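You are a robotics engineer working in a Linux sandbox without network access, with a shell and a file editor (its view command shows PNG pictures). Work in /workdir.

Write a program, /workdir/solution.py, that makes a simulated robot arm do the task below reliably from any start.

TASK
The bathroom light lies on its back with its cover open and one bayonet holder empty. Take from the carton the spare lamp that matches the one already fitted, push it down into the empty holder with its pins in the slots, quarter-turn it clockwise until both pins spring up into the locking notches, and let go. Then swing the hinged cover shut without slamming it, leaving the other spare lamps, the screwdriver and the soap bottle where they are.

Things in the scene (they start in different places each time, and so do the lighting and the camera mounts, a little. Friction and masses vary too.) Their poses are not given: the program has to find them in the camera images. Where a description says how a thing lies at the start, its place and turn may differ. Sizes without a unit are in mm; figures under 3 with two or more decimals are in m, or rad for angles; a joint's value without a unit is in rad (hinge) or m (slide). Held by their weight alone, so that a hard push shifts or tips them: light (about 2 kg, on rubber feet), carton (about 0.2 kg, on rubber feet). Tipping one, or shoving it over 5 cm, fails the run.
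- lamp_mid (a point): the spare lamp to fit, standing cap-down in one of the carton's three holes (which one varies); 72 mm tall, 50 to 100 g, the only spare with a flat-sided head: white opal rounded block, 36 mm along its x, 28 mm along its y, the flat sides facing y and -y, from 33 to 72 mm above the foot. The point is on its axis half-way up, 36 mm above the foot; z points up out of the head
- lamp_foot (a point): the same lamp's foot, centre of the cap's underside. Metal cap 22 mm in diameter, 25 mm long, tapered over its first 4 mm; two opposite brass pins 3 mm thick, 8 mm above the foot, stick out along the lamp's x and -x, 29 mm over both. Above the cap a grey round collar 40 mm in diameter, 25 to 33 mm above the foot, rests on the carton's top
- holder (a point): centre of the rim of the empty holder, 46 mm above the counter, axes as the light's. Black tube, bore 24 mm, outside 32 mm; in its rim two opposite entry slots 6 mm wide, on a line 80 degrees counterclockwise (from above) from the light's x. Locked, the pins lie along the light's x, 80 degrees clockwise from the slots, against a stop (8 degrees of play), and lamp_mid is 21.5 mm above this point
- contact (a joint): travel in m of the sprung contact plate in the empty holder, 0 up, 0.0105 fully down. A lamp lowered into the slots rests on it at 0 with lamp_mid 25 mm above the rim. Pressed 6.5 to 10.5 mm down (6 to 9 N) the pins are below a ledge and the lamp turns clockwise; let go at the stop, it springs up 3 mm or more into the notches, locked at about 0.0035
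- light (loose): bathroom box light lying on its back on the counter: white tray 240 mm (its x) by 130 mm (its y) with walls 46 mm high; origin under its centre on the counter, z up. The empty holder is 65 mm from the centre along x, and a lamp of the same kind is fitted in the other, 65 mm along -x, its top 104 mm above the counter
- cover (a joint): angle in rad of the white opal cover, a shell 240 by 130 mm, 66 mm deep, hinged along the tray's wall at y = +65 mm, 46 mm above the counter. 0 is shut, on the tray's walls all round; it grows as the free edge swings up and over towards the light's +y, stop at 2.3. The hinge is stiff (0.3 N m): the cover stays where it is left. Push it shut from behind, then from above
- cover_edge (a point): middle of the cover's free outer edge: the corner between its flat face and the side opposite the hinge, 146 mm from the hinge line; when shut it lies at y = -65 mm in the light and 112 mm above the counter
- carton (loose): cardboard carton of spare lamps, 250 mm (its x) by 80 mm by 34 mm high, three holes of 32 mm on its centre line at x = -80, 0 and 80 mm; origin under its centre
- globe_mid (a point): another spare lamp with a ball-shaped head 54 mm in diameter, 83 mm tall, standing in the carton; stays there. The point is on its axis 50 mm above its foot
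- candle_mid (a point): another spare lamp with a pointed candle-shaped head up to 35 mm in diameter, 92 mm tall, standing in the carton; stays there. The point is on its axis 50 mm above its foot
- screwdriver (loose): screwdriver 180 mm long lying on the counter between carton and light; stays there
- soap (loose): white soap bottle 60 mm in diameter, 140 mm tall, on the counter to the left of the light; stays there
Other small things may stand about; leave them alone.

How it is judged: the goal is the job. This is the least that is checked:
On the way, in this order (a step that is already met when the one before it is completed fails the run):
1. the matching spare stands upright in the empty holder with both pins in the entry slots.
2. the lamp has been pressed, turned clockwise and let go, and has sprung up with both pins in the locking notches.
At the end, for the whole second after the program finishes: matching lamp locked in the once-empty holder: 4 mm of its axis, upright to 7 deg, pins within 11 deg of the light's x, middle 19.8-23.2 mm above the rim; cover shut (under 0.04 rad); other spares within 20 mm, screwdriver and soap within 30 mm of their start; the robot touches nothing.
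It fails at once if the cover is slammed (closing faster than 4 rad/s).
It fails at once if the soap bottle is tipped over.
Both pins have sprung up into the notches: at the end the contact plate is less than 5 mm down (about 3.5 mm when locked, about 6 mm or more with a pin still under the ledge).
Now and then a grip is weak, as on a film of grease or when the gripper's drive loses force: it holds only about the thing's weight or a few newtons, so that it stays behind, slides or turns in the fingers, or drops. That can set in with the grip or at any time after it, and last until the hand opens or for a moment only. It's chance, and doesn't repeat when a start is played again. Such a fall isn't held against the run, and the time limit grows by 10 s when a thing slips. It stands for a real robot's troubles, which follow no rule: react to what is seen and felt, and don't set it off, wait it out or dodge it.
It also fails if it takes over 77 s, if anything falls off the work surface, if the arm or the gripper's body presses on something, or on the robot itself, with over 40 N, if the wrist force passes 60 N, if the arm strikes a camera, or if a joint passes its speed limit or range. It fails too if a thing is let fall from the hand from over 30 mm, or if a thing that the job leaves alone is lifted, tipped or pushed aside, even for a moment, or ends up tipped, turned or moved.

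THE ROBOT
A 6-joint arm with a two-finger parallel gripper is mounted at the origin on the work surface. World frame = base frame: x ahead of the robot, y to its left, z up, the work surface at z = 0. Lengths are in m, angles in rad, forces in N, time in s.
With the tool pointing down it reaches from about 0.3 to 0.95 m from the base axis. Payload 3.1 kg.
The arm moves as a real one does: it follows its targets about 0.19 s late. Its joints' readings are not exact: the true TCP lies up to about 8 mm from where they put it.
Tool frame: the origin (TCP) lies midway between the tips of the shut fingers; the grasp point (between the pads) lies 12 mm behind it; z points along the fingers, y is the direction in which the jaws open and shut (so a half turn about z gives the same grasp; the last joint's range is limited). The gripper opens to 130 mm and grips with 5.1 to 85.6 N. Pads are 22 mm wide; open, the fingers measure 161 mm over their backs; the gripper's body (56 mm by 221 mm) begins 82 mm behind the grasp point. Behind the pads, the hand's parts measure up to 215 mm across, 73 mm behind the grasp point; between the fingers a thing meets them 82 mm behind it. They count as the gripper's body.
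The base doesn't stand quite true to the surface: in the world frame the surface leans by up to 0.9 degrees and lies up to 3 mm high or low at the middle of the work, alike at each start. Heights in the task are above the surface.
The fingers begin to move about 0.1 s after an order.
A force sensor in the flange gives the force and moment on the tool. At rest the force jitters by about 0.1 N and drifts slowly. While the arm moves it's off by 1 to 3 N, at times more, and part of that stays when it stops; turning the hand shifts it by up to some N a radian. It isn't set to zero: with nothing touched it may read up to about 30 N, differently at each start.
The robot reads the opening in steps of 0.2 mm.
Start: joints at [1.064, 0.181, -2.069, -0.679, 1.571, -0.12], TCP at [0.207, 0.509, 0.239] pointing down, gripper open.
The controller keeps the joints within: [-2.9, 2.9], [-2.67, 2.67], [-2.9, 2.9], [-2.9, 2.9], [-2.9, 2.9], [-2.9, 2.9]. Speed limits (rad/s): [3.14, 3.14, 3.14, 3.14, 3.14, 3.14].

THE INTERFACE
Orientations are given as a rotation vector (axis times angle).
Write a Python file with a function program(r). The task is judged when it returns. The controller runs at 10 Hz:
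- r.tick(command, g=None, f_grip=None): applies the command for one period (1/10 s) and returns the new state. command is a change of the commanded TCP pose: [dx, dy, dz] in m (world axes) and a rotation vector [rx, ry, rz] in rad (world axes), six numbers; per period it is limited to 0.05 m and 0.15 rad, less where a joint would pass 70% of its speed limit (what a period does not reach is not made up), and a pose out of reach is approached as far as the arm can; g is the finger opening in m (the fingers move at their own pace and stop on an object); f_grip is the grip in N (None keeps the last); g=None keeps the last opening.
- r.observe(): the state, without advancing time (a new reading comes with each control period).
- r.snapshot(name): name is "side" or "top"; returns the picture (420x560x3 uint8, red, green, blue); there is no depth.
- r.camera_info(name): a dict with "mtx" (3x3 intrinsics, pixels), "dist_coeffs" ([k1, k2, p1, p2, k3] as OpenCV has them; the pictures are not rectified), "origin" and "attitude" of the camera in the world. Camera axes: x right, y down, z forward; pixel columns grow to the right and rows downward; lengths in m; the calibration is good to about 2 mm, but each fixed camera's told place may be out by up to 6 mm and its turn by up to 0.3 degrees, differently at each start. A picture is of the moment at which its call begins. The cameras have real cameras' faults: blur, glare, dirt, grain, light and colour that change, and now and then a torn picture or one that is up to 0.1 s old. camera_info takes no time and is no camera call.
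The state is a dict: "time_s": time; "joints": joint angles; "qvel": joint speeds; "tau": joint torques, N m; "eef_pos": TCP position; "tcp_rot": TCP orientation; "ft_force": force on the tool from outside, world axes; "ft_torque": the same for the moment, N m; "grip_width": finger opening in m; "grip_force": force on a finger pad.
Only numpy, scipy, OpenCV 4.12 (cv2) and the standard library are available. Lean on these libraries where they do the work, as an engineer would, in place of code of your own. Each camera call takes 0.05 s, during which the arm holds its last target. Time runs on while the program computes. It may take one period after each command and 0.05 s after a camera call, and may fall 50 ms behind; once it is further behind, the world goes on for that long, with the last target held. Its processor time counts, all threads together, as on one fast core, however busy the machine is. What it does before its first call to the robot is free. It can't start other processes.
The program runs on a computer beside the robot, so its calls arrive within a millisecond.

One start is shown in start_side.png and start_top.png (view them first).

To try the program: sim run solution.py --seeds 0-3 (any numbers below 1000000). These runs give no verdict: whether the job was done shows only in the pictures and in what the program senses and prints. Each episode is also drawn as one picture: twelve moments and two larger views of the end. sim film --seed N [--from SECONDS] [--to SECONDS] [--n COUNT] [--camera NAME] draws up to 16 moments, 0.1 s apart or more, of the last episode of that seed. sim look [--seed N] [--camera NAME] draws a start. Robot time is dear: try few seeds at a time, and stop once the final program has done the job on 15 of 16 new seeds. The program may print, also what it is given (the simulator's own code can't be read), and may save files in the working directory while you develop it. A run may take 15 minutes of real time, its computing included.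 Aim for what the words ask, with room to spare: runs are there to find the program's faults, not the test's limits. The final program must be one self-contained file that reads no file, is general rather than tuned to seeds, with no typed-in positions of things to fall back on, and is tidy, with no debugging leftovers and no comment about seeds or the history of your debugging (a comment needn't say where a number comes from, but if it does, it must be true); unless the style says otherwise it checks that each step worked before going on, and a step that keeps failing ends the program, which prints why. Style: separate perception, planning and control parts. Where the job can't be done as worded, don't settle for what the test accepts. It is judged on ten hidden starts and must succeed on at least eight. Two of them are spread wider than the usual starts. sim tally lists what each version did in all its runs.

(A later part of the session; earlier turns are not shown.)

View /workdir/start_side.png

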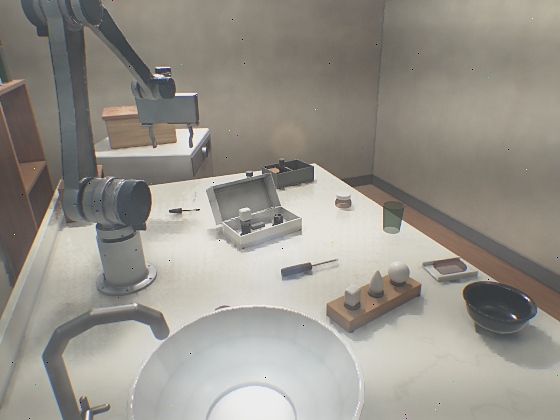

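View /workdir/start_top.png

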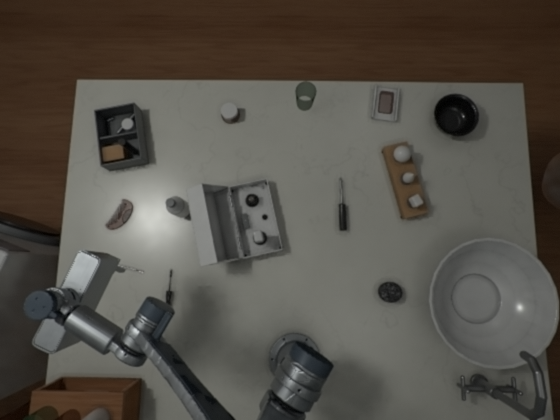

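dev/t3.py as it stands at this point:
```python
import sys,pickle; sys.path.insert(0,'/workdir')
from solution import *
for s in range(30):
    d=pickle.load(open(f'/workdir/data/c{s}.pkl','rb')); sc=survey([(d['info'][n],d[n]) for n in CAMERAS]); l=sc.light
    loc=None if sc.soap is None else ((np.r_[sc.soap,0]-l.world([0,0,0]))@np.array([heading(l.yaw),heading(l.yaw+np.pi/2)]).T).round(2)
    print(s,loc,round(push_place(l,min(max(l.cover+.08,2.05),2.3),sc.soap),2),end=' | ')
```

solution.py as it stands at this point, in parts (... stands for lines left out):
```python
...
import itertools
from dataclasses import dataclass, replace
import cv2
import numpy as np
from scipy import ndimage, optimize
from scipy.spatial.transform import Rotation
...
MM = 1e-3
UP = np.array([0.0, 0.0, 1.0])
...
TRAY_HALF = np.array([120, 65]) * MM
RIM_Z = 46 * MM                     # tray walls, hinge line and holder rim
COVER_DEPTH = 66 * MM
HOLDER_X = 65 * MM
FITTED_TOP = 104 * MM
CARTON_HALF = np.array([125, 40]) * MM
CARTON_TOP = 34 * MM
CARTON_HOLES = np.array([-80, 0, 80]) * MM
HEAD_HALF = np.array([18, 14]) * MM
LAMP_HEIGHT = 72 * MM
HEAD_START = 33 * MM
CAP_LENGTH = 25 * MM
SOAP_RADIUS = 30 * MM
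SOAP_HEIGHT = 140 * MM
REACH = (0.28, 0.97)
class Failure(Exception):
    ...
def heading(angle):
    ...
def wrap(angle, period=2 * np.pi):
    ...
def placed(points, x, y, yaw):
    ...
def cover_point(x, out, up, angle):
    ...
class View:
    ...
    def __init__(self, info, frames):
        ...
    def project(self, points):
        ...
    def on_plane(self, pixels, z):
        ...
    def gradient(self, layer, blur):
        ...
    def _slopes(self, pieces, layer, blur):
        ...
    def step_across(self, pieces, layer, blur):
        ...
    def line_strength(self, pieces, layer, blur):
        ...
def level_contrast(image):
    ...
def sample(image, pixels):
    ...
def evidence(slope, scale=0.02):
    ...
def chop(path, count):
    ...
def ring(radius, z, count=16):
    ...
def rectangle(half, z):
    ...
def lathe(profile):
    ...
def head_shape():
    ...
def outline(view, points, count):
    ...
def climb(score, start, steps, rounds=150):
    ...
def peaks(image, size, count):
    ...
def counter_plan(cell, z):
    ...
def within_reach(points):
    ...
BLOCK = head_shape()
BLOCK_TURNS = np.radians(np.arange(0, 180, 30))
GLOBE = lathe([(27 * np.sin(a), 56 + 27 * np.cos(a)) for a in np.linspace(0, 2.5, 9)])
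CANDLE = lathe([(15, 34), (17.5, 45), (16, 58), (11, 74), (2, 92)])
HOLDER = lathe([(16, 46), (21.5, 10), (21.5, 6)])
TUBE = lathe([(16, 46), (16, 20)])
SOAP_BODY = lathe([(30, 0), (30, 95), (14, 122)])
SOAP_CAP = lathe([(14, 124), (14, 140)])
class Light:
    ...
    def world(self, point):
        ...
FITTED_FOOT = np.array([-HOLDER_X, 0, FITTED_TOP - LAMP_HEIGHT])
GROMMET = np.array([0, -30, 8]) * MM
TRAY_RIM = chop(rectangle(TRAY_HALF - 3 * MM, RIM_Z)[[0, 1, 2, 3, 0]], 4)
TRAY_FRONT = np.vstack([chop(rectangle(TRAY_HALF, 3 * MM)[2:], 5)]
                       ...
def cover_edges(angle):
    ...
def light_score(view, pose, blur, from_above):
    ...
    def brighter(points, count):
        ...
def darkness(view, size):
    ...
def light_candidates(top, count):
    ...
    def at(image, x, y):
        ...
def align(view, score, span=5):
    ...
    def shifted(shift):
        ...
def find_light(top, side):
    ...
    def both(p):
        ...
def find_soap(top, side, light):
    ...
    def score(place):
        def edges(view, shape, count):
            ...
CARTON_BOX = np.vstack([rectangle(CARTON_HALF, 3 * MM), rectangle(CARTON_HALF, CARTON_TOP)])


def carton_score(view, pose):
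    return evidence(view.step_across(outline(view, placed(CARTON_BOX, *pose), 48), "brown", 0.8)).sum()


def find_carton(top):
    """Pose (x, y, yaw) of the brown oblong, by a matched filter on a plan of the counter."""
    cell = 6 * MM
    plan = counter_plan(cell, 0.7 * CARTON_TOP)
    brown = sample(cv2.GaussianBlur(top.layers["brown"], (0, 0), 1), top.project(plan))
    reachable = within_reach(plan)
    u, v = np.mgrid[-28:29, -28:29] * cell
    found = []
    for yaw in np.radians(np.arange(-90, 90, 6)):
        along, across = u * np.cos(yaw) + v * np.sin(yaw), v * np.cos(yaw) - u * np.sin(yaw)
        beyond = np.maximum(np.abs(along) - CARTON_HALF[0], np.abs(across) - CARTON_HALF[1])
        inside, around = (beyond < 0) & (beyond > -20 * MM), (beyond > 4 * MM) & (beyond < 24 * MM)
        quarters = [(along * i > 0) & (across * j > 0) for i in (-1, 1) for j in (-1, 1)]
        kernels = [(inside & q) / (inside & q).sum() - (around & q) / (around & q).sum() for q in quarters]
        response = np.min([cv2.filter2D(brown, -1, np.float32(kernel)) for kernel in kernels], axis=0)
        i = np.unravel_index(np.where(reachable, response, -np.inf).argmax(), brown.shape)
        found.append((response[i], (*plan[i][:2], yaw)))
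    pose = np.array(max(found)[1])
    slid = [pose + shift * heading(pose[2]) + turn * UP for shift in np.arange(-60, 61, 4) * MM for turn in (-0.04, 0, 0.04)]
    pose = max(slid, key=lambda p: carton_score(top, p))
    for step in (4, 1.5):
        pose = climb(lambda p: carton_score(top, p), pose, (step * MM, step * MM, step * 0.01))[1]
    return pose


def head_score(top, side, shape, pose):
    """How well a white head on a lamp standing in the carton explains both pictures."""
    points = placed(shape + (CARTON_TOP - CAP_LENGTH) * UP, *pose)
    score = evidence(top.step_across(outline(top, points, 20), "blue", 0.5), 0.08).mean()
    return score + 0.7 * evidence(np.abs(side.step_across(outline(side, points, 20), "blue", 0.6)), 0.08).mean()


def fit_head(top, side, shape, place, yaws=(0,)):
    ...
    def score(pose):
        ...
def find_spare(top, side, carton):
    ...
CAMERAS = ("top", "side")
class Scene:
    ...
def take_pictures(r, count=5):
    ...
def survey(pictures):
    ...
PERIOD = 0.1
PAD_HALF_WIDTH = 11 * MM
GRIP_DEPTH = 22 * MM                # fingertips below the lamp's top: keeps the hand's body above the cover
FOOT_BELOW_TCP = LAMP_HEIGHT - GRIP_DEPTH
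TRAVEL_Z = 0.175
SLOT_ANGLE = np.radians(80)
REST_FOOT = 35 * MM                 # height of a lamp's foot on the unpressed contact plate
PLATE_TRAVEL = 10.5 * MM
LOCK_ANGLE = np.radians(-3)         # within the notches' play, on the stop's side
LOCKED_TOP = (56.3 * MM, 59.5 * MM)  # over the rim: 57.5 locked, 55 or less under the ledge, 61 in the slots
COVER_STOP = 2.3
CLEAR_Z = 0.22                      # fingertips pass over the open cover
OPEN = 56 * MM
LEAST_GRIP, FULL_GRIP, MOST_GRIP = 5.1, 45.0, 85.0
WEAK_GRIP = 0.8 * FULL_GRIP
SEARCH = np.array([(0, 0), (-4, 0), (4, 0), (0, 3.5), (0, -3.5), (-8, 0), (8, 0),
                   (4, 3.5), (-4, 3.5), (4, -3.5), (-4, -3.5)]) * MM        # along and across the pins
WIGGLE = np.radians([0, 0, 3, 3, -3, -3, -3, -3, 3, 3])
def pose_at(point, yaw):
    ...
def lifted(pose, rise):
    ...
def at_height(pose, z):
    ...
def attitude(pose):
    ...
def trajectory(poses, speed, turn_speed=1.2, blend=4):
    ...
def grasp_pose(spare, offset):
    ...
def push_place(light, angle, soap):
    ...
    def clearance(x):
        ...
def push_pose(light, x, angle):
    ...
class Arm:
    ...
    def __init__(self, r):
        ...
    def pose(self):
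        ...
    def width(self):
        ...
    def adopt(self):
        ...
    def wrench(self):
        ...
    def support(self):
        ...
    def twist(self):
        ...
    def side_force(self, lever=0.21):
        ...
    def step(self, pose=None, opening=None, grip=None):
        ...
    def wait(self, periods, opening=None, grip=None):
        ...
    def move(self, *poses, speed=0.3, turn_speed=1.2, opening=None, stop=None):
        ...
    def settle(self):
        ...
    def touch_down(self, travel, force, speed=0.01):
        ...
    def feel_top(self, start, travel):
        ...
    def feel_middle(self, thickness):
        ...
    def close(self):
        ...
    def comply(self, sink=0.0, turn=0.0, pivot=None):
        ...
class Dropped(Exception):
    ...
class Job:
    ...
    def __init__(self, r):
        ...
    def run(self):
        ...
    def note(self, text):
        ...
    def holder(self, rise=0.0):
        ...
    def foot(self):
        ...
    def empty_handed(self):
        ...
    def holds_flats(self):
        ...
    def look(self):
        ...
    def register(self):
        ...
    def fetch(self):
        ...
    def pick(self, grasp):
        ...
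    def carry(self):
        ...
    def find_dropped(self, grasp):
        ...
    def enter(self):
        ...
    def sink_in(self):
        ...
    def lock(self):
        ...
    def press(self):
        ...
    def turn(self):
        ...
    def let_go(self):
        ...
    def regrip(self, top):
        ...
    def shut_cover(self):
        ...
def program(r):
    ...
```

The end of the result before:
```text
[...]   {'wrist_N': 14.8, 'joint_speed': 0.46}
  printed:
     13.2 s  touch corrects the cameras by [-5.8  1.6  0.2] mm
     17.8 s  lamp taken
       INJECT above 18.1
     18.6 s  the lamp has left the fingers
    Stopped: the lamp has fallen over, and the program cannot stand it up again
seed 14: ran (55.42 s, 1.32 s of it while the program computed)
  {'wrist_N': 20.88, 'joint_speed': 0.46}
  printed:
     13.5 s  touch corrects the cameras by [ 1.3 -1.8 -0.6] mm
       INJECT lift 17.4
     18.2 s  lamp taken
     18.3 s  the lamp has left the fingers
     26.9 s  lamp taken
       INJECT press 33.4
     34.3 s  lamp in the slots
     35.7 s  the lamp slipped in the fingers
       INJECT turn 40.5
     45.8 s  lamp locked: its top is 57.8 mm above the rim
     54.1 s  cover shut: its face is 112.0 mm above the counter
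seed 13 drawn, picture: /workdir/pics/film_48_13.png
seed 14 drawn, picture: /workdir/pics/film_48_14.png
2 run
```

```bash
cd /workdir; sim film --seed 13 --from 17.9 --to 26 --n 6 --camera side; sim film --seed 13 --from 17.9 --to 19.2 --n 6 --camera side
```

View /workdir/pics/film_48_13.png

```text
picture: /workdir/pics/part_1_13.png
picture: /workdir/pics/part_2_13.png
```

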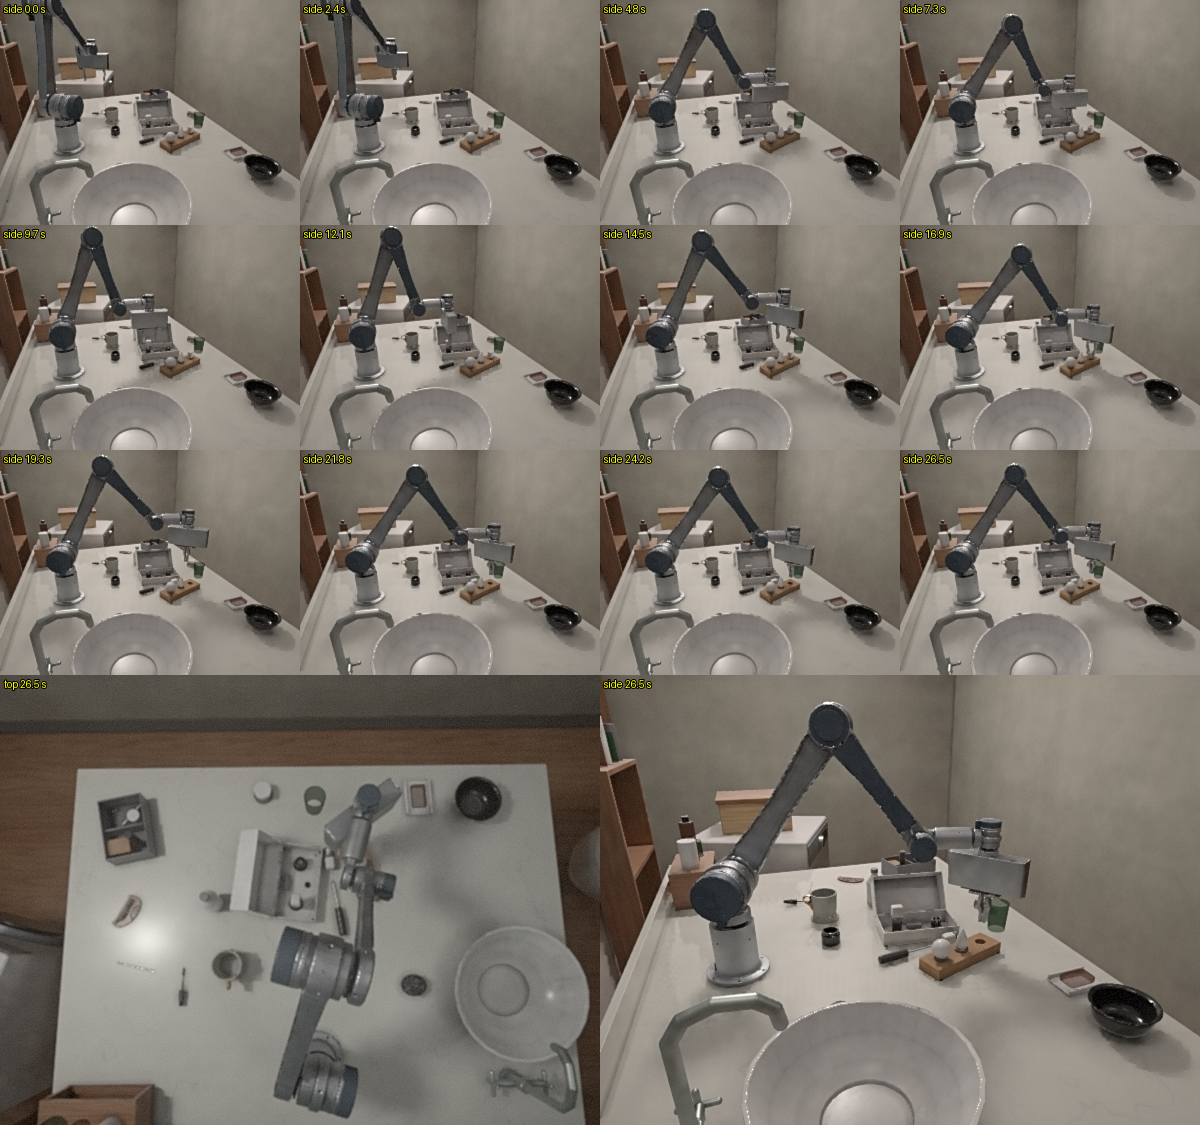

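```bash
cd /workdir; sed -n 1,330p solution.py; awk 'length>120{print FILENAME": "FNR}' solution.py
```

```text
"""Fit the matching spare lamp in a bathroom light and shut its cover.

Perception fits edge models of the light, the carton, the lamps and the soap bottle to both cameras.
Planning turns those poses into hand poses and paths.
Control ties the cameras to the arm by touch, and then does each step under force feedback and checks it.
"""
import itertools
from dataclasses import dataclass, replace

import cv2
import numpy as np
from scipy import ndimage, optimize
from scipy.spatial.transform import Rotation

cv2.setNumThreads(1)

MM = 1e-3
UP = np.array([0.0, 0.0, 1.0])

# ------------------------------------------------------------------ the things

TRAY_HALF = np.array([120, 65]) * MM
RIM_Z = 46 * MM                     # tray walls, hinge line and holder rim
COVER_DEPTH = 66 * MM
HOLDER_X = 65 * MM
FITTED_TOP = 104 * MM
CARTON_HALF = np.array([125, 40]) * MM
CARTON_TOP = 34 * MM
CARTON_HOLES = np.array([-80, 0, 80]) * MM
HEAD_HALF = np.array([18, 14]) * MM
LAMP_HEIGHT = 72 * MM
HEAD_START = 33 * MM
CAP_LENGTH = 25 * MM
SOAP_RADIUS = 30 * MM
SOAP_HEIGHT = 140 * MM
REACH = (0.28, 0.97)


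class Failure(Exception):
    """A step has kept failing; the message says why."""


def heading(angle):
    return np.array([np.cos(angle), np.sin(angle), 0.0])


def wrap(angle, period=2 * np.pi):
    return (angle + period / 2) % period - period / 2


def placed(points, x, y, yaw):
    """Points of a thing standing at (x, y, yaw), in the world frame."""
    return np.asarray(points) @ np.array([heading(yaw), heading(yaw + np.pi / 2), UP]) + (x, y, 0)


def cover_point(x, out, up, angle):
    """Light-frame place of the cover's point that lies, when shut, `out` from the hinge and `up` above it."""
    c, s = np.cos(angle), np.sin(angle)
    return np.array([x, TRAY_HALF[1] - out * c + up * s, RIM_Z + out * s + up * c])


# ------------------------------------------------------------------ perception

class View:
    """One camera's calibration and a steady picture from it."""

    def __init__(self, info, frames):
        self.mtx, self.dist = np.array(info["mtx"], float), np.array(info["dist_coeffs"], float)
        self.origin = np.array(info["origin"], float)
        self.attitude = Rotation.from_rotvec(info["attitude"])
        self.shift = np.zeros(2)
        stack = np.sort(np.array(frames), axis=0)
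        self.rgb = (stack[1:-1] if len(stack) > 2 else stack).mean(0, dtype=np.float32)
        log = np.log(self.rgb + 0.1 * self.rgb.mean())
        self.layers = {"grey": log.mean(2), "blue": log[..., 2], "brown": log[..., 0] - log[..., 2]}
        self.layers["grey"] = level_contrast(self.layers["grey"])
        self._gradients = {}
        self._matrix = self.attitude.as_matrix()

    def project(self, points):
        points = np.asarray(points, float)
        local = (points.reshape(-1, 3) - self.origin) @ self._matrix
        xy = local[:, :2] / local[:, 2:]
        r2 = (xy ** 2).sum(1, keepdims=True)
        k1, k2, _, _, k3 = self.dist
        pixels = xy * (1 + r2 * (k1 + r2 * (k2 + r2 * k3))) * np.diag(self.mtx)[:2] + self.mtx[:2, 2]
        return (pixels + self.shift).reshape(points.shape[:-1] + (2,))

    def on_plane(self, pixels, z):
        """World points at height z seen at the given pixels."""
        pixels = np.asarray(pixels, float).reshape(-1, 1, 2) - self.shift
        xy = cv2.undistortPoints(pixels, self.mtx, self.dist)[:, 0]
        rays = self.attitude.apply(np.c_[xy, np.ones(len(xy))])
        return self.origin + rays * (z - self.origin[2]) / rays[:, 2:]

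    def gradient(self, layer, blur):
        if (layer, blur) not in self._gradients:
            smooth = cv2.GaussianBlur(self.layers[layer], (0, 0), blur)
            self._gradients[layer, blur] = np.dstack([cv2.Scharr(smooth, -1, 1, 0, scale=1 / 32),
                                                      cv2.Scharr(smooth, -1, 0, 1, scale=1 / 32)])
        return self._gradients[layer, blur]

    def _slopes(self, pieces, layer, blur):
        start, run = pieces[..., 0, :], pieces[..., 1, :] - pieces[..., 0, :]
        spots = start[..., None, :] + run[..., None, :] * np.linspace(0.1, 0.9, 5)[:, None]
        slope = sample(self.gradient(layer, blur), spots)
        run = (run / (np.linalg.norm(run, axis=-1, keepdims=True) + 1e-6))[..., None, :]
        return slope[..., 1] * run[..., 0] - slope[..., 0] * run[..., 1], (slope * run).sum(-1)

    def step_across(self, pieces, layer, blur):
        """Mean slope of a layer across pixel segments (..., 2, 2), positive when rising to their right."""
        return self._slopes(pieces, layer, blur)[0].mean(-1)

    def line_strength(self, pieces, layer, blur):
        """Strength of an edge of either sign that runs along each segment; clutter counts against it."""
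        across, along = self._slopes(pieces, layer, blur)
        return np.maximum(np.abs(across.mean(-1)) - np.abs(along).mean(-1), 0)


def level_contrast(image):
    """The image's detail at a common contrast, so that glare and shade weigh alike."""
    detail = image - cv2.GaussianBlur(image, (0, 0), 15)
    fine = np.abs(cv2.GaussianBlur(image, (0, 0), 1) - cv2.GaussianBlur(image, (0, 0), 3))
    return detail * 0.03 / (cv2.GaussianBlur(fine, (0, 0), 15) + 0.008)


def sample(image, pixels):
    grid = pixels.reshape(-1, pixels.shape[-2], 2).astype(np.float32)
    values = cv2.remap(image, grid, None, cv2.INTER_LINEAR, borderMode=cv2.BORDER_REPLICATE)
    return values.reshape(pixels.shape[:-1] + image.shape[2:])


def evidence(slope, scale=0.02):
    """Saturating worth of an edge, so that no single strong edge decides a fit."""
    return np.arcsinh(slope / scale)


def chop(path, count):
    """A polyline as an array of short segments, `count` to each leg."""
    path = np.asarray(path, float)
    knots = path[:-1, None] + (path[1:] - path[:-1])[:, None] * np.linspace(0, 1, count + 1)[:, None]
    return np.stack([knots[:, :-1], knots[:, 1:]], 2).reshape(-1, 2, path.shape[1])


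def ring(radius, z, count=16):
    angles = np.linspace(0, 2 * np.pi, count, endpoint=False)
    return np.c_[radius * np.cos(angles), radius * np.sin(angles), np.full(count, z)]


def rectangle(half, z):
    return np.c_[np.array([(1, 1), (-1, 1), (-1, -1), (1, -1)]) * half, np.full(4, z)]


def lathe(profile):
    """Surface points of a round body, from (radius, height) pairs in mm."""
    return np.vstack([ring(radius * MM, z * MM) for radius, z in profile])


def head_shape():
    """Surface points of the block head, from the lamp's foot."""
    bevel = 3 * MM
    levels = [(0, HEAD_START + bevel), (0, LAMP_HEIGHT - bevel), (bevel, LAMP_HEIGHT)]
    return np.vstack([rectangle(HEAD_HALF - inset - cut, z) for inset, z in levels for cut in ((0, bevel), (bevel, 0))])


def outline(view, points, count):
    """Silhouette of a convex body as `count` pixel segments, the body on their right."""
    hull = cv2.convexHull(view.project(points).astype(np.float32))[:, 0]
    hull = np.vstack([hull, hull[:1]])
    length = np.r_[0, np.cumsum(np.linalg.norm(np.diff(hull, axis=0), axis=1))]
    at = np.linspace(0, length[-1], count + 1)
    knots = np.c_[np.interp(at, length, hull[:, 0]), np.interp(at, length, hull[:, 1])]
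    return np.stack([knots[:-1], knots[1:]], 1)


def climb(score, start, steps, rounds=150):
    """Local maximum of score near start; returns (score, place)."""
    start, steps = np.asarray(start, float), np.asarray(steps, float)
    simplex = np.vstack([np.zeros(len(start)), np.eye(len(start))])
    best = optimize.minimize(lambda u: -score(start + u * steps), simplex[0], method="Nelder-Mead",
                             options={"initial_simplex": simplex, "xatol": 0.04, "fatol": np.inf, "maxfev": rounds})
    return -best.fun, start + best.x * steps


def peaks(image, size, count):
    """Pixel (column, row) of the strongest local maxima."""
    rows, cols = np.nonzero(image == cv2.dilate(image, np.ones((size, size), np.uint8)))
    order = np.argsort(-image[rows, cols])[:count]
    return np.c_[cols[order], rows[order]]


def counter_plan(cell, z):
    """A grid of world points over the arm's reach, at height z."""
    xs, ys = np.meshgrid(np.arange(0.1, 1.05, cell), np.arange(-0.75, 0.75, cell), indexing="ij")
    return np.dstack([xs, ys, np.full_like(xs, z)])


def within_reach(points):
    distance = np.hypot(points[..., 0], points[..., 1])
    return (distance > REACH[0]) & (distance < REACH[1]) & (points[..., 0] > 0)


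BLOCK = head_shape()
BLOCK_TURNS = np.radians(np.arange(0, 180, 30))
GLOBE = lathe([(27 * np.sin(a), 56 + 27 * np.cos(a)) for a in np.linspace(0, 2.5, 9)])
CANDLE = lathe([(15, 34), (17.5, 45), (16, 58), (11, 74), (2, 92)])
HOLDER = lathe([(16, 46), (21.5, 10), (21.5, 6)])
TUBE = lathe([(16, 46), (16, 20)])
SOAP_BODY = lathe([(30, 0), (30, 95), (14, 122)])
SOAP_CAP = lathe([(14, 124), (14, 140)])


@dataclass
class Light:
    x: float
    y: float
    yaw: float
    cover: float
    z: float = 0.0

    def world(self, point):
        return placed(point, self.x, self.y, self.yaw) + self.z * UP


FITTED_FOOT = np.array([-HOLDER_X, 0, FITTED_TOP - LAMP_HEIGHT])
GROMMET = np.array([0, -30, 8]) * MM
TRAY_RIM = chop(rectangle(TRAY_HALF - 3 * MM, RIM_Z)[[0, 1, 2, 3, 0]], 4)
TRAY_FRONT = np.vstack([chop(rectangle(TRAY_HALF, 3 * MM)[2:], 5)]
                       + [chop([corner, corner + (RIM_Z - 3 * MM) * UP], 1) for corner in rectangle(TRAY_HALF, 3 * MM)[2:]])


def cover_edges(angle):
    half, width = TRAY_HALF[0], 2 * TRAY_HALF[1]
    rim = [cover_point(x, out, 0, angle) for x, out in ((-half, 0), (-half, width), (half, width), (half, 0))]
    lip = [cover_point(x, width, up, angle) for x, up in ((-half, 0), (-half, COVER_DEPTH), (half, COVER_DEPTH), (half, 0))]
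    return np.vstack([chop(rim, 4), chop(rim[1:3], 3), chop(lip, 2), chop(lip[1:3], 5)])


def light_score(view, pose, blur, from_above):
    """How well the light at pose (x, y, yaw, cover angle) explains a picture."""
    def brighter(points, count):
        return evidence(view.step_across(outline(view, placed(points, *pose[:3]), count), "grey", blur))
    edges = np.vstack([TRAY_RIM, cover_edges(pose[3])] + ([] if from_above else [TRAY_FRONT]))
    score = evidence(view.line_strength(view.project(placed(edges, *pose[:3])), "grey", blur)).sum()
    score += brighter(BLOCK + FITTED_FOOT, 12).sum()
    if from_above:
        flange = brighter(ring(21.5 * MM, 8 * MM) - (HOLDER_X, 0, 0), 14)
        return (score - brighter(HOLDER + (HOLDER_X, 0, 0), 16).sum() - brighter(ring(8 * MM, 0) + GROMMET, 8).sum()
                - np.sort(flange)[:7].sum())
    return score - brighter(TUBE + (HOLDER_X, 0, 0), 10).sum() - brighter(TUBE - (HOLDER_X, 0, 0), 10).sum()


def darkness(view, size):
    """How much darker than its surroundings a spot of about `size` pixels' radius is."""
    grey = view.layers["grey"]
    return cv2.GaussianBlur(grey, (0, 0), 1.5 * size) - cv2.GaussianBlur(grey, (0, 0), 0.55 * size)


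def light_candidates(top, count):
    """Rough poses, best first, from the tray's rim and fittings on a plan of the counter at each turn."""
    cell = 4 * MM
    large, small = darkness(top, 6), darkness(top, 2.5)
    cues = [(cv2.GaussianBlur(top.layers["grey"], (0, 0), 0.8), RIM_Z), (evidence(large), RIM_Z / 2),
            (evidence(small), GROMMET[2]), (evidence(-darkness(top, 5)), FITTED_TOP - 10 * MM)]
    plans = np.dstack([sample(image, top.project(counter_plan(cell, z))) for image, z in cues])
    plan = counter_plan(cell, 0)
    size = plan.shape[1::-1]
    best, turn = np.zeros(plan.shape[:2], np.float32), np.zeros(plan.shape[:2])

    def at(image, x, y):
        return np.roll(image, (-round(x / cell), -round(y / cell)), (0, 1))
    for yaw in np.radians(np.arange(-90, 91, 3)):
        warp = cv2.getRotationMatrix2D((size[0] / 2, size[1] / 2), -np.degrees(yaw), 1)
        grey, holder, grommet, head = cv2.split(cv2.warpAffine(plans, warp, size, borderMode=cv2.BORDER_REPLICATE))
        dx, dy = cv2.Sobel(grey, -1, 0, 1, scale=1 / 8), cv2.Sobel(grey, -1, 1, 0, scale=1 / 8)
        walls = []
        for across, along, piece, whole in ((dy, dx, (1, 9), (1, 53)), (dx, dy, (9, 1), (25, 1))):
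            line = np.abs(cv2.blur(across, piece)) - cv2.blur(np.abs(along), piece)
            walls.append(cv2.dilate(cv2.blur(evidence(np.maximum(line, 0)), whole), np.ones((3, 3))))
        parts = [at(walls[0], 0, y) for y in (-TRAY_HALF[1], TRAY_HALF[1])]
        parts += [at(walls[1], x, 0) for x in (-TRAY_HALF[0], TRAY_HALF[0])]
        parts += [at(holder, HOLDER_X, 0), at(grommet, *GROMMET[:2]), at(head, -HOLDER_X, 0)]
        score = sum(np.sqrt(np.maximum(part, 0)) for part in parts)
        score = cv2.warpAffine(score, warp, size, flags=cv2.INTER_LINEAR | cv2.WARP_INVERSE_MAP)
        turn[score > best] = yaw
        best = np.maximum(best, score)
    best[~within_reach(plan)] = 0
    return [(*plan[row, col, :2], turn[row, col]) for col, row in peaks(best, 11, count)]


def align(view, score, span=5):
    """Take up the difference between two cameras' calibrations as a shift of one's picture."""
    def shifted(shift):
        view.shift = np.array(shift, float)
        return score()
    grid = itertools.product(np.arange(-span, span + 1), repeat=2)
    best, view.shift = climb(shifted, max(grid, key=shifted), (0.5, 0.5), 30)
    return best


def find_light(top, side):
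    openings = np.arange(1.6, 2.33, 0.04)
    fits = []
    for pose in light_candidates(top, 5):
        pose = climb(lambda p: light_score(top, (*p, 2.0), 1.2, True), pose, (3 * MM, 3 * MM, 0.03), 40)[1]
        fits.append(max((light_score(top, (*pose, angle), 1.0, True), (*pose, angle)) for angle in openings))
    pose = max(fits)[1]
    align(side, lambda: light_score(side, pose, 1.0, False))

    def both(p):
        side.shift = p[4:]
        return light_score(top, p, 0.6, True) + light_score(side, p, 0.7, False)
    state = np.r_[pose, side.shift]
    state[3] = max(openings, key=lambda angle: both(np.r_[state[:3], angle, state[4:]]))
    for _ in range(2):
        score, state = climb(both, state, (2 * MM, 2 * MM, 0.015, 0.02, 0.6, 0.6), 120)
    side.shift = state[4:]
    if score < 170:
        raise Failure("the light cannot be made out in the pictures")
    return Light(*state[:4])


def find_soap(top, side, light):
    """Place of the soap bottle if it stands close behind the open cover, else None."""
    xs, ys = np.meshgrid(np.arange(-0.2, 0.2, 2 * MM), np.arange(0.18, 0.36, 2 * MM))
    places = light.world(np.c_[xs.ravel(), ys.ravel(), np.zeros(xs.size)])
    caps = top.project(places + 0.95 * SOAP_HEIGHT * UP)
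    dark = np.zeros(top.rgb.shape[:2], np.float32)
    cols, rows = np.clip(np.rint(caps).astype(int), 0, np.array(dark.shape[::-1]) - 1).T
    dark[rows, cols] = darkness(top, 4.5)[rows, cols]
solution.py: 229
solution.py: 235
solution.py: 370
```

```bash
cd /workdir; python3 - <<'E'
s=open('solution.py').read()
def rep(a,b):
    global s
    assert s.count(a)==1,(a,s.count(a)); s=s.replace(a,b)
rep("from scipy import ndimage, optimize","from scipy import optimize")
a=s.index("        stack = np.sort"); b=s.index("    def on_plane")
s=s[:a]+'''        self.rgb = np.sort(frames, axis=0)[1:-1].mean(0, dtype=np.float32)
        log = np.log(self.rgb + 0.1 * self.rgb.mean())
        self.layers = {"grey": level_contrast(log.mean(2)), "blue": log[..., 2], "brown": log[..., 0] - log[..., 2]}
        self._gradients = {}
        self._extrinsics = self.attitude.inv().as_rotvec(), -self.attitude.inv().apply(self.origin)

    def project(self, points):
        points = np.asarray(points, float)
        pixels = cv2.projectPoints(points.reshape(-1, 1, 3), *self._extrinsics, self.mtx, self.dist)[0]
        return pixels.reshape(points.shape[:-1] + (2,)) + self.shift

'''+s[b:]
rep('''TRAY_FRONT = np.vstack([chop(rectangle(TRAY_HALF, 3 * MM)[2:], 5)]
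                       + [chop([corner, corner + (RIM_Z - 3 * MM) * UP], 1) for corner in rectangle(TRAY_HALF, 3 * MM)[2:]])
''','''FRONT_CORNERS = rectangle(TRAY_HALF, 3 * MM)[2:]
TRAY_FRONT = np.vstack([chop(FRONT_CORNERS, 5)] + [chop([low, (*low[:2], RIM_Z)], 1) for low in FRONT_CORNERS])
''')
rep('''    half, width = TRAY_HALF[0], 2 * TRAY_HALF[1]
''','''    """Segments along the cover's rim and round its side opposite the hinge."""
    half, width, depth = TRAY_HALF[0], 2 * TRAY_HALF[1], COVER_DEPTH
''')
rep("((-half, 0), (-half, COVER_DEPTH), (half, COVER_DEPTH), (half, 0))","((-half, 0), (-half, depth), (half, depth), (half, 0))")
rep('''    best, view.shift = climb(shifted, max(grid, key=shifted), (0.5, 0.5), 30)
    return best
''','''    view.shift = climb(shifted, max(grid, key=shifted), (0.5, 0.5), 30)[1]
''')
rep("def find_light(top, side):\n",'def find_light(top, side):\n    """Pose and cover angle of the light: the best candidate from above, refined in both pictures."""\n')
rep("light_candidates(top, 5)","light_candidates(top, 7)")
rep("score < 170","score < 150")
rep("# Surface","# Surface") if False else None
rep("BLOCK = head_shape()\n","# Shapes for the outline fits; the heads are measured from the lamp's foot.\nBLOCK = head_shape()\n")
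rep('''        inside, around = (beyond < 0)''','''        inside, around = (beyond < 0)''')
open('solution.py','w').write(s)
E
awk 'length>120{print FILENAME": "FNR": "$0}' solution.py
cat > dev/t4.py <<'E'
import sys,pickle,time; sys.path.insert(0,'/workdir')
from solution import *
rng=np.random.default_rng(0); bad=0; T=[]; E=[]
for s in range(30):
    d=pickle.load(open(f'/workdir/data/c{s}.pkl','rb')); t=time.process_time(); b=survey([(d['info'][n],d[n]) for n in CAMERAS]); T.append(time.process_time()-t)
    for k in range(2):
        pics=[]
        for n in CAMERAS:
            v=View(d['info'][n],d[n]); c=v.project([[*( b.spare[:2] if k else (b.light.x,b.light.y)),.05]])[0]+rng.normal(0,15,2)
            yy,xx=np.mgrid[:420,:560]; a=(rng.uniform(.4,.7)*np.exp(-((xx-c[0])**2+(yy-c[1])**2)/2/rng.uniform(15,60)**2))[...,None]
            col=rng.choice([40,200])*rng.uniform(.85,1.15,3); bl=rng.uniform(.3,1.)
            pics.append((d['info'][n],[(cv2.GaussianBlur(f,(0,0),bl)*(1-a)+a*col+rng.normal(0,4,f.shape)).clip(0,255).astype(np.uint8) for f in d[n]]))
        try:
            c=survey(pics); e=np.r_[(c.light.x-b.light.x)*1e3,(c.light.y-b.light.y)*1e3,np.degrees(c.light.yaw-b.light.yaw),(c.light.cover-b.light.cover)*57,(c.spare[:2]-b.spare[:2])*1e3,np.degrees(wrap(c.spare[2]-b.spare[2],np.pi))]; E.append(e)
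            if (abs(e)>[3,3,1.5,6,3,3,15]).any(): print(s,k,e.round(1))
        except Failure as f: print(s,k,f)
print('time',np.mean(T),'median abs',np.median(np.abs(E),0).round(2))
E
OMP_NUM_THREADS=1 python3 dev/t4.py
```

```text
solution.py: 366:     slid = [pose + shift * heading(pose[2]) + turn * UP for shift in np.arange(-60, 61, 4) * MM for turn in (-0.04, 0, 0.04)]
2 1 the matching spare cannot be told from the others
10 1 the matching spare cannot be told from the others
11 1 the matching spare cannot be told from the others
19 1 the matching spare cannot be told from the others
21 1 [-0.0000e+00  2.0000e-01  1.0000e-01 -0.0000e+00  1.8630e+02  1.0299e+03
 -3.6600e+01]
23 1 [-4.000e-01 -2.000e-01 -1.000e-01  2.000e-01  2.529e+02  9.217e+02
  2.590e+01]
29 1 the matching spare cannot be told from the others
time 1.4167339004666673 median abs [0.13 0.16 0.09 0.12 0.25 0.2  0.81]
```

```bash
cd /workdir; python3 - <<'E'
s=open('solution.py').read()
a=s.index("def find_carton"); b=s.index("def head_score")
s=s[:a]+'''def carton_candidates(top, count):
    """Rough poses (x, y, yaw) of brown oblongs, by a matched filter that all four corners must answer."""
    cell = 6 * MM
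    plan = counter_plan(cell, 0.7 * CARTON_TOP)
    brown = sample(cv2.GaussianBlur(top.layers["brown"], (0, 0), 1), top.project(plan))
    u, v = np.mgrid[-28:29, -28:29] * cell
    yaws = np.radians(np.arange(-90, 90, 6))
    responses = []
    for yaw in yaws:
        along, across = u * np.cos(yaw) + v * np.sin(yaw), v * np.cos(yaw) - u * np.sin(yaw)
        beyond = np.maximum(np.abs(along) - CARTON_HALF[0], np.abs(across) - CARTON_HALF[1])
        inside, around = (beyond < 0) & (beyond > -20 * MM), (beyond > 4 * MM) & (beyond < 24 * MM)
        quarters = [(along * i > 0) & (across * j > 0) for i in (-1, 1) for j in (-1, 1)]
        kernels = [(inside & q) / (inside & q).sum() - (around & q) / (around & q).sum() for q in quarters]
        responses.append(np.min([cv2.filter2D(brown, -1, np.float32(kernel)) for kernel in kernels], axis=0))
    best, turn = np.max(responses, 0) * within_reach(plan), yaws[np.argmax(responses, 0)]
    return [np.array((*plan[row, col, :2], turn[row, col])) for col, row in peaks(best, 15, count)]


def find_carton(top):
    def score(pose):
        return carton_score(top, pose)
    fits = []
    for rough in carton_candidates(top, 4):
        slides = itertools.product(np.arange(-60, 61, 5) * MM, (-0.04, 0, 0.04))
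        pose = max((rough + shift * heading(rough[2]) + turn * UP for shift, turn in slides), key=score)
        fits.append(climb(score, pose, (4 * MM, 4 * MM, 0.04), 60))
    best, pose = climb(score, max(fits, key=lambda fit: fit[0])[1], (1.5 * MM, 1.5 * MM, 0.015))
    print('C',[round(f[0]) for f in fits])
    if best < 30:
        raise Failure("the carton cannot be made out in the pictures")
    return pose


'''+s[b:]
s=s.replace('''        self.layers = {"grey": level_contrast(log.mean(2)), "blue": log[..., 2], "brown": log[..., 0] - log[..., 2]}
''','''        self.layers = {"grey": level_contrast(log.mean(2)), "blue": log[..., 2],
                       "brown": level_contrast(log[..., 0] - log[..., 2])}
''')
s=s.replace('''    return evidence(view.step_across(outline(view, placed(CARTON_BOX, *pose), 48), "brown", 0.8)).sum()''','''    return evidence(view.step_across(outline(view, placed(CARTON_BOX, *pose), 48), "brown", 0.8)).sum()''')
open('solution.py','w').write(s)
E
OMP_NUM_THREADS=1 python3 dev/t4.py | tr '\n' ' ' | sed 's/C //g'
```

```text
[80, 22, 16, 22] [77, 20, 20, 13] [70, 20, 20, 22] [85, 27, 16, 35] [83, 30, 34, 18] [81, 26, 20, 33] [79, 27, 30, 47] [73, 24, 46, 26] [57, 25, 19, 21] [85, 31, 23, 34] [77, 22, 28, 24] [63, 63, 24, 26] [89, 27, 50, 28] [83, 30, 16, 43] [76, 76, 29, 50] [81, 31, 26, 32] [79, 23, 31, 30] [77, 25, 32, 30] [90, 38, 36, 17] [84, 22, 35, 20] [68, 25, 30, 36] [86, 32, 27, 27] [82, 32, 20, 5] [74, 74, 26, 25] [89, 25, 12, 31] [83, 27, 25, 21] [81, 28, 13, 34] [79, 19, 19, 36] [78, 20, 35, 16] [71, 23, 20, 35] [86, 24, 57, 58] [82, 21, 11, 35] [66, 24, 66, 53] [52, 20, 17, 15] [46, 24, 15, 18] [33, 16, 21, 18] 11 1 [-0.   0.   0.  -0.1 -3.8  3.9 -5.2] [87, 87, 20, 24] [81, 81, 19, 16] [73, 23, 22, 5] [80, 31, 20, 18] [74, 21, 27, 19] [68, 27, 18, 17] [80, 35, 23, 34] [75, 27, 32, 40] [74, 33, 25, 11] [84, 34, 24, 52] [80, 32, 19, 48] [69, 26, 24, 52] [88, 20, 52, 29] [82, 22, 48, 29] [68, 20, 49, 52] [80, 25, 51, 54]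 [77, 30, 49, 48] [72, 26, 19, 26] [87, 23, 33, 18] [86, 24, 33, 20] [80, 25, 33, 24] [83, 20, 33, 29] [76, 18, 33, 27] [42, 21, 19, 42] [76, 26, 47, 54] [70, 25, 45, 26] [68, 25, 49, 14] [81, 37, 34, 15] [78, 21, 16, 23] [61, 32, 31, 15] [83, 28, 57, 18] [79, 27, 59, 20] [61, 61, 31, 27] [91, 32, 38, 36] [89, 33, 31, 33] [71, 35, 32, 29] [87, 28, 47, 10] [83, 33, 49, 22] [80, 28, 48, 8] [87, 20, 28, 36] [84, 23, 53, 29] [64, 22, 34, 26] [77, 30, 25, 46] [75, 31, 24, 42] [67, 32, 32, 47] [84, 30, 25, 30] [80, 29, 20, 10] [75, 31, 27, 25] [83, 21, 37, 30] [79, 22, 39, 16] [67, 25, 34, 46] [86, 34, 18, 58] [84, 33, 19, 56] [64, 34, 7, 16] time 1.5573700519666664 median abs [0.11 0.16 0.09 0.11 0.29 0.22 0.84]
```

```bash
cd /workdir; sed -i "/print('C',/d" solution.py; cat > dev/t5.py <<'E'
import sys,pickle; sys.path.insert(0,'/workdir')
from solution import *
o=[]
for s in range(30):
    d=pickle.load(open(f'/workdir/data/c{s}.pkl','rb')); top=View(d['info']['top'],d['top']); c=find_carton(top); f=0
    for rough in carton_candidates(top,4):
        sc=lambda p:carton_score(top,p)
        pose=max((rough+a*heading(rough[2])+t*UP for a,t in itertools.product(np.arange(-60,61,5)*MM,(-.04,0,.04))),key=sc); v,p=climb(sc,pose,(.004,.004,.04),60)
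        if np.linalg.norm(p[:2]-c[:2])>.2: f=max(f,v)
    o.append((round(carton_score(top,c)),round(f)))
print(o)
E
OMP_NUM_THREADS=1 python3 dev/t5.py; awk 'length>120{print FILENAME": "FNR}' solution.py; grep -n "print(" solution.py; python3 -m pyflakes solution.py 2>&1 | head -3
```

```text
[(80, 22), (85, 35), (79, 30), (85, 34), (89, 50), (81, 32), (90, 38), (86, 27), (89, 31), (79, 36), (86, 58), (52, 20), (87, 24), (80, 31), (80, 34), (84, 52), (88, 52), (80, 54), (87, 33), (83, 33), (76, 54), (81, 37), (83, 57), (91, 38), (87, 47), (87, 36), (77, 46), (84, 30), (83, 37), (86, 58)]
655:        print(f"{self.arm.state['time_s']:5.1f} s  {text}")
890:        print("Stopped:", failure)
```

```bash
cd /workdir; python3 - <<'E'
s=open('solution.py').read()
def rep(a,b):
    global s
    assert s.count(a)==1,(a,s.count(a)); s=s.replace(a,b)
rep('"""Rough poses (x, y, yaw) of brown oblongs, by a matched filter that all four corners must answer."""','"""Strength and rough pose (x, y, yaw) of brown oblongs, by a matched filter that all four corners must answer."""')
rep("return [np.array((*plan[row, col, :2], turn[row, col])) for col, row in peaks(best, 15, count)]","return [(best[row, col], np.r_[plan[row, col, :2], turn[row, col]]) for col, row in peaks(best, 15, count)]")
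rep("    for rough in carton_candidates(top, 4):","    for strength, rough in carton_candidates(top, 4):")
rep("        fits.append(climb(score, pose, (4 * MM, 4 * MM, 0.04), 60))\n","        edges, pose = climb(score, pose, (4 * MM, 4 * MM, 0.04), 60)\n        fits.append((strength * edges, pose))\n")
rep("def find_carton(top):\n",'def find_carton(top):\n    """Pose (x, y, yaw) of the candidate whose colour and outline together fit best."""\n')
open('solution.py','w').write(s)
E
sed -e 's/for rough in/for st,rough in/; s/f=max(f,v)/f=max(f,v*st)/; s/f=0$/f=1e-9; b=carton_candidates(top,1)[0][0]/; s/o.append.*/o.append(round(float(f\/(b*carton_score(top,c))),2))/' dev/t5.py > dev/t6.py; OMP_NUM_THREADS=1 python3 dev/t6.py; OMP_NUM_THREADS=1 python3 dev/t4.py; wc -l solution.py; grep -c '^$' solution.py; grep -n "^def \|^class " solution.py | awk '{print $2}' | sort | uniq -d
```

```text
[0.11, 0.13, 0.16, 0.12, 0.14, 0.16, 0.17, 0.14, 0.14, 0.13, 0.24, 0.25, 0.13, 0.15, 0.14, 0.21, 0.16, 0.23, 0.1, 0.14, 0.38, 0.28, 0.22, 0.21, 0.14, 0.08, 0.19, 0.15, 0.11, 0.15]
11 1 [-0.   0.   0.  -0.1 -3.8  3.9 -5.2]
time 1.6690127079000026 median abs [0.11 0.16 0.09 0.11 0.24 0.2  0.81]
892 solution.py
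165
```

```bash
cd /workdir; sim run solution.py --seeds 100-107 | sed 's/peaks (.*limit): //' | grep -v "printed:"
```

```text
seed 100: ran (44.48 s, 1.78 s of it while the program computed)
  {'wrist_N': 17.66, 'joint_speed': 0.46}
     13.0 s  touch corrects the cameras by [ 0.2 14.9  0.2] mm
     17.8 s  lamp taken
     24.2 s  the cap stands on the rim
     28.0 s  lamp in the slots
     35.0 s  lamp locked: its top is 58.2 mm above the rim
     43.2 s  cover shut: its face is 112.5 mm above the counter
seed 101: ran (41.87 s, 1.67 s of it while the program computed)
  {'wrist_N': 16.89, 'joint_speed': 0.46}
     13.3 s  touch corrects the cameras by [-0.9  5.2  1.1] mm
     18.1 s  lamp taken
     24.5 s  lamp in the slots
     31.5 s  lamp locked: its top is 57.9 mm above the rim
     40.6 s  cover shut: its face is 111.8 mm above the counter
seed 102: ran (41.44 s, 1.74 s of it while the program computed)
  {'wrist_N': 21.53, 'joint_speed': 0.46}
     13.4 s  touch corrects the cameras by [-6.1  1.   0.3] mm
     18.2 s  lamp taken
     24.8 s  lamp in the slots
     31.9 s  lamp locked: its top is 57.8 mm above the rim
     40.1 s  cover shut: its face is 112.6 mm above the counter
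seed 103: ran (45.81 s, 1.71 s of it while the program computed)
  {'wrist_N': 20.91, 'joint_speed': 0.46}
     13.5 s  touch corrects the cameras by [ 0.3 -5.4  0.9] mm
     17.4 s  poor grip: 27.9 mm, 8 N
     21.1 s  lamp taken
     28.2 s  lamp in the slots
     35.2 s  lamp locked: its top is 57.7 mm above the rim
     44.5 s  cover shut: its face is 111.1 mm above the counter
seed 104: ran (46.88 s, 1.68 s of it while the program computed)
  {'wrist_N': 18.34, 'joint_speed': 0.46}
     13.4 s  touch corrects the cameras by [4.  1.4 1.5] mm
     18.7 s  lamp taken
     25.6 s  the cap stands on the rim
     29.4 s  lamp in the slots
     36.7 s  lamp locked: its top is 57.9 mm above the rim
     45.6 s  cover shut: its face is 112.4 mm above the counter
seed 105: ran (41.96 s, 1.76 s of it while the program computed)
  {'wrist_N': 18.48, 'joint_speed': 0.46}
     13.8 s  touch corrects the cameras by [-8.  -3.5  0.2] mm
     18.4 s  lamp taken
     25.1 s  lamp in the slots
     32.4 s  lamp locked: its top is 57.9 mm above the rim
     40.7 s  cover shut: its face is 111.5 mm above the counter
seed 106: ran (43.42 s, 1.72 s of it while the program computed)
  {'wrist_N': 22.36, 'joint_speed': 0.46}
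     13.8 s  touch corrects the cameras by [ 0.9  8.  -0.5] mm
     18.6 s  lamp taken
     25.8 s  lamp in the slots
     32.9 s  lamp locked: its top is 58.0 mm above the rim
     42.1 s  cover shut: its face is 111.6 mm above the counter
seed 107: ran (45.06 s, 1.66 s of it while the program computed)
  {'wrist_N': 19.23, 'joint_speed': 0.46}
     12.9 s  touch corrects the cameras by [-2.6 12.8  1.2] mm
     18.0 s  lamp taken
     24.7 s  the cap stands on the rim
     28.8 s  lamp in the slots
     35.6 s  lamp locked: its top is 58.2 mm above the rim
     43.8 s  cover shut: its face is 112.5 mm above the counter
seed 100 drawn, picture: /workdir/pics/film_56_100.png
seed 101 drawn, picture: /workdir/pics/film_56_101.png
seed 102 drawn, picture: /workdir/pics/film_56_102.png
seed 103 drawn, picture: /workdir/pics/film_56_103.png
seed 104 drawn, picture: /workdir/pics/film_56_104.png
seed 105 drawn, picture: /workdir/pics/film_56_105.png
seed 106 drawn, picture: /workdir/pics/film_56_106.png
seed 107 drawn, picture: /workdir/pics/film_56_107.png
8 run
```

```bash
cd /workdir; sim run solution.py --seeds 108-115 | sed 's/peaks (.*limit): //' | grep -v "printed:\|drawn"; sim tally | tail -8; python3 - <<'E'
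import cv2,glob,numpy as np
T=[]
for s in range(100,116):
    im=cv2.imread(sorted(glob.glob(f'/workdir/pics/film_*_{s}.png'))[-1])[675:,600:][130:400,170:540].copy(); cv2.putText(im,str(s),(5,20),0,.6,(0,0,255),2); T.append(im)
cv2.imwrite('/tmp/end.png',np.vstack([np.hstack(T[i:i+4]) for i in range(0,16,4)]))
E
```

View /tmp/end.png

```text
seed 108: ran (43.45 s, 1.65 s of it while the program computed)
  {'wrist_N': 16.96, 'joint_speed': 0.46}
     13.6 s  touch corrects the cameras by [-1.   7.4  1.1] mm
     18.9 s  lamp taken
     25.9 s  lamp in the slots
     33.1 s  lamp locked: its top is 58.0 mm above the rim
     42.1 s  cover shut: its face is 112.7 mm above the counter
seed 109: ran (41.46 s, 1.66 s of it while the program computed)
  {'wrist_N': 31.74, 'joint_speed': 0.46}
     12.8 s  touch corrects the cameras by [-0.2 12.7  0.5] mm
     17.8 s  lamp taken
     24.7 s  lamp in the slots
     31.8 s  lamp locked: its top is 58.2 mm above the rim
     40.2 s  cover shut: its face is 111.8 mm above the counter
seed 110: ran (58.43 s, 1.72 s of it while the program computed)
  {'wrist_N': 17.24, 'joint_speed': 0.46}
     13.6 s  touch corrects the cameras by [10.8  5.8 -0.4] mm
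     18.3 s  lamp taken
     24.4 s  the cap stands on the rim
     27.6 s  the cap stands on the rim
     30.7 s  the cap stands on the rim
     33.8 s  the cap stands on the rim
     37.0 s  the cap stands on the rim
     40.9 s  lamp in the slots
     48.0 s  lamp locked: its top is 58.4 mm above the rim
     57.1 s  cover shut: its face is 112.0 mm above the counter
seed 111: ran (45.98 s, 1.68 s of it while the program computed)
  {'wrist_N': 20.26, 'joint_speed': 0.46}
     13.5 s  touch corrects the cameras by [-0.9 12.5  0.1] mm
     18.3 s  lamp taken
     24.3 s  the cap stands on the rim
     28.2 s  lamp in the slots
     35.4 s  lamp locked: its top is 57.9 mm above the rim
     44.7 s  cover shut: its face is 111.5 mm above the counter
seed 112: ran (42.94 s, 1.74 s of it while the program computed)
  {'wrist_N': 24.06, 'joint_speed': 0.46}
     13.7 s  touch corrects the cameras by [-2.9 -0.9  0.3] mm
     18.6 s  lamp taken
     25.4 s  lamp in the slots
     32.5 s  lamp locked: its top is 57.8 mm above the rim
     41.6 s  cover shut: its face is 111.6 mm above the counter
seed 113: ran (42.09 s, 1.69 s of it while the program computed)
  {'wrist_N': 35.34, 'joint_speed': 0.46}
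     13.2 s  touch corrects the cameras by [-4.6  2.5  0.1] mm
     18.4 s  lamp taken
     25.5 s  lamp in the slots
     32.5 s  lamp locked: its top is 58.1 mm above the rim
     40.8 s  cover shut: its face is 111.1 mm above the counter
seed 114: ran (41.63 s, 1.63 s of it while the program computed)
  {'wrist_N': 18.73, 'joint_speed': 0.46}
     13.4 s  touch corrects the cameras by [ 2.4 10.  -0.6] mm
     17.6 s  lamp taken
     24.4 s  lamp in the slots
     31.2 s  lamp locked: its top is 58.2 mm above the rim
     40.3 s  cover shut: its face is 112.0 mm above the counter
seed 115: ran (42.44 s, 1.64 s of it while the program computed)
  {'wrist_N': 19.18, 'joint_speed': 0.46}
     13.6 s  touch corrects the cameras by [ 0.2  2.8 -0.9] mm
     18.1 s  lamp taken
     25.1 s  lamp in the slots
     32.0 s  lamp locked: its top is 58.2 mm above the rim
     41.1 s  cover shut: its face is 111.9 mm above the counter
8 run
version 2, dev/cap.py: 29 runs, on seeds 1-29; peak wrist force 0 N, highest fall 0 mm, largest shift of a thing to be left alone 1 mm
version 3, dev/e1.py: 1 runs, on seeds 1; peak wrist force 24 N, highest fall 0 mm, largest shift of a thing to be left alone 0 mm
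version 4, dev/run.py: 1 runs, on seeds 1; peak wrist force 21 N, highest fall 0 mm, largest shift of a thing to be left alone 0 mm
version 5, dev/run.py: 1 runs, on seeds 2; peak wrist force 20 N, highest fall 0 mm, largest shift of a thing to be left alone 1 mm
version 6, dev/run.py: 5 runs, on seeds 3-7; peak wrist force 24 N, highest fall 0 mm, largest shift of a thing to be left alone 1 mm
version 7, dev/run.py: 8 runs, on seeds 8-15; peak wrist force 24 N, highest fall 0 mm, largest shift of a thing to be left alone 1 mm
version 8, dev/run.py: 2 runs, on seeds 13-14; peak wrist force 21 N, highest fall 42 mm, largest shift of a thing to be left alone 2 mm
version 9, solution.py as it stands: 16 runs, on seeds 100-115; peak wrist force 35 N, highest fall 0 mm, largest shift of a thing to be left alone 0 mm
```

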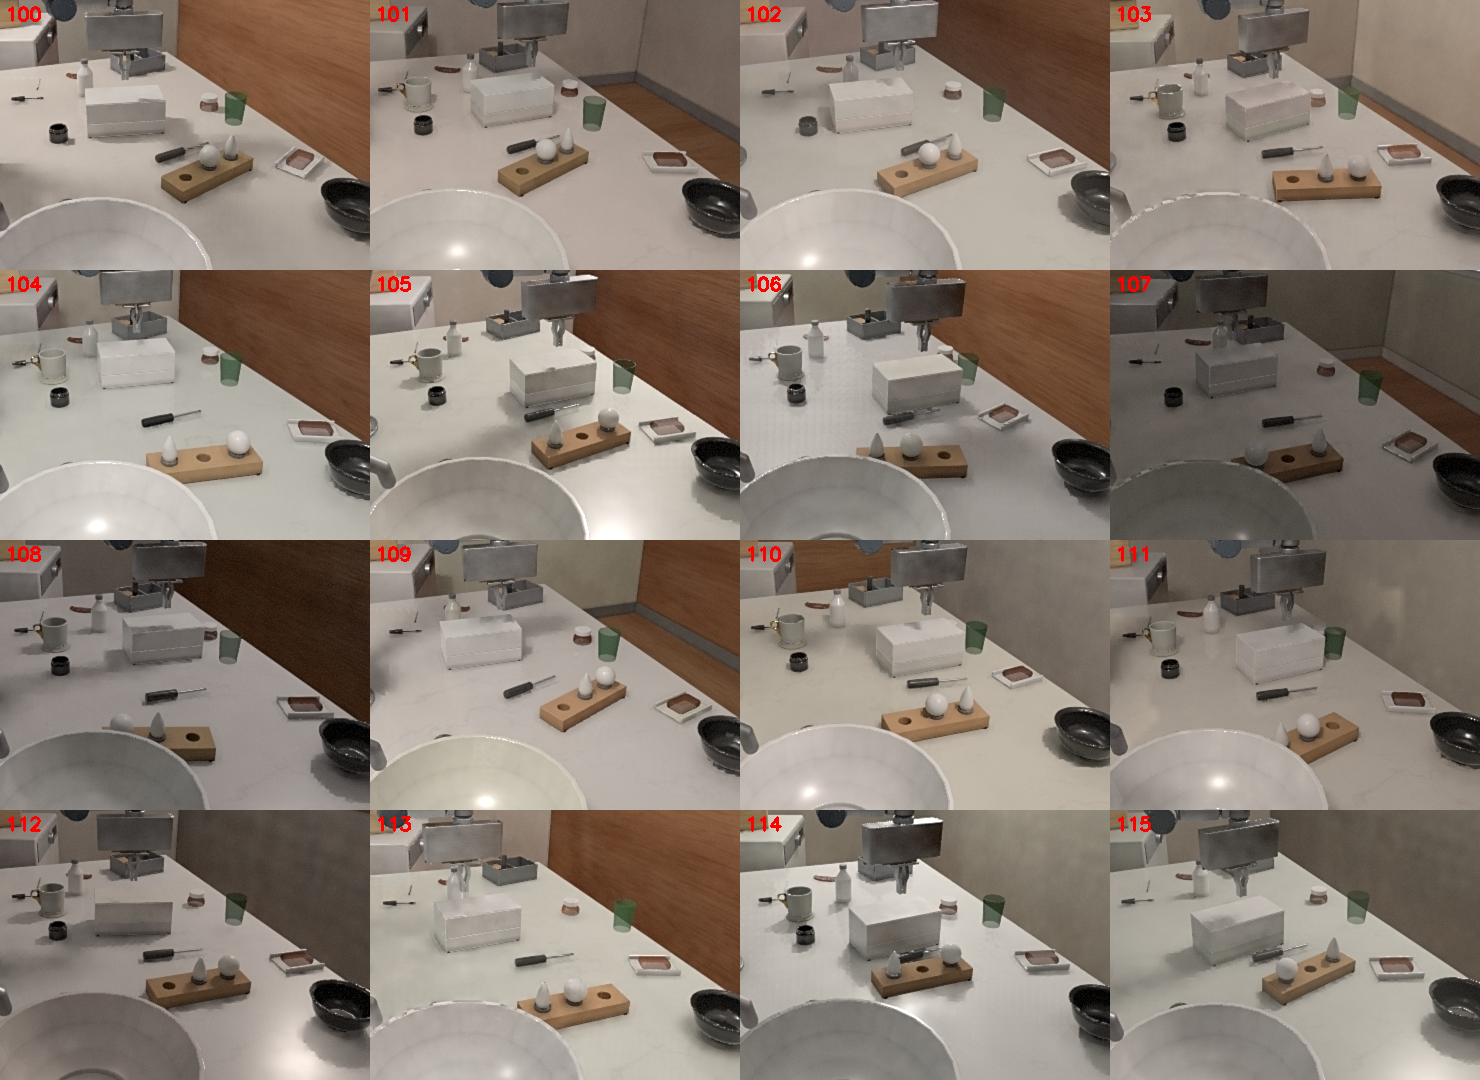

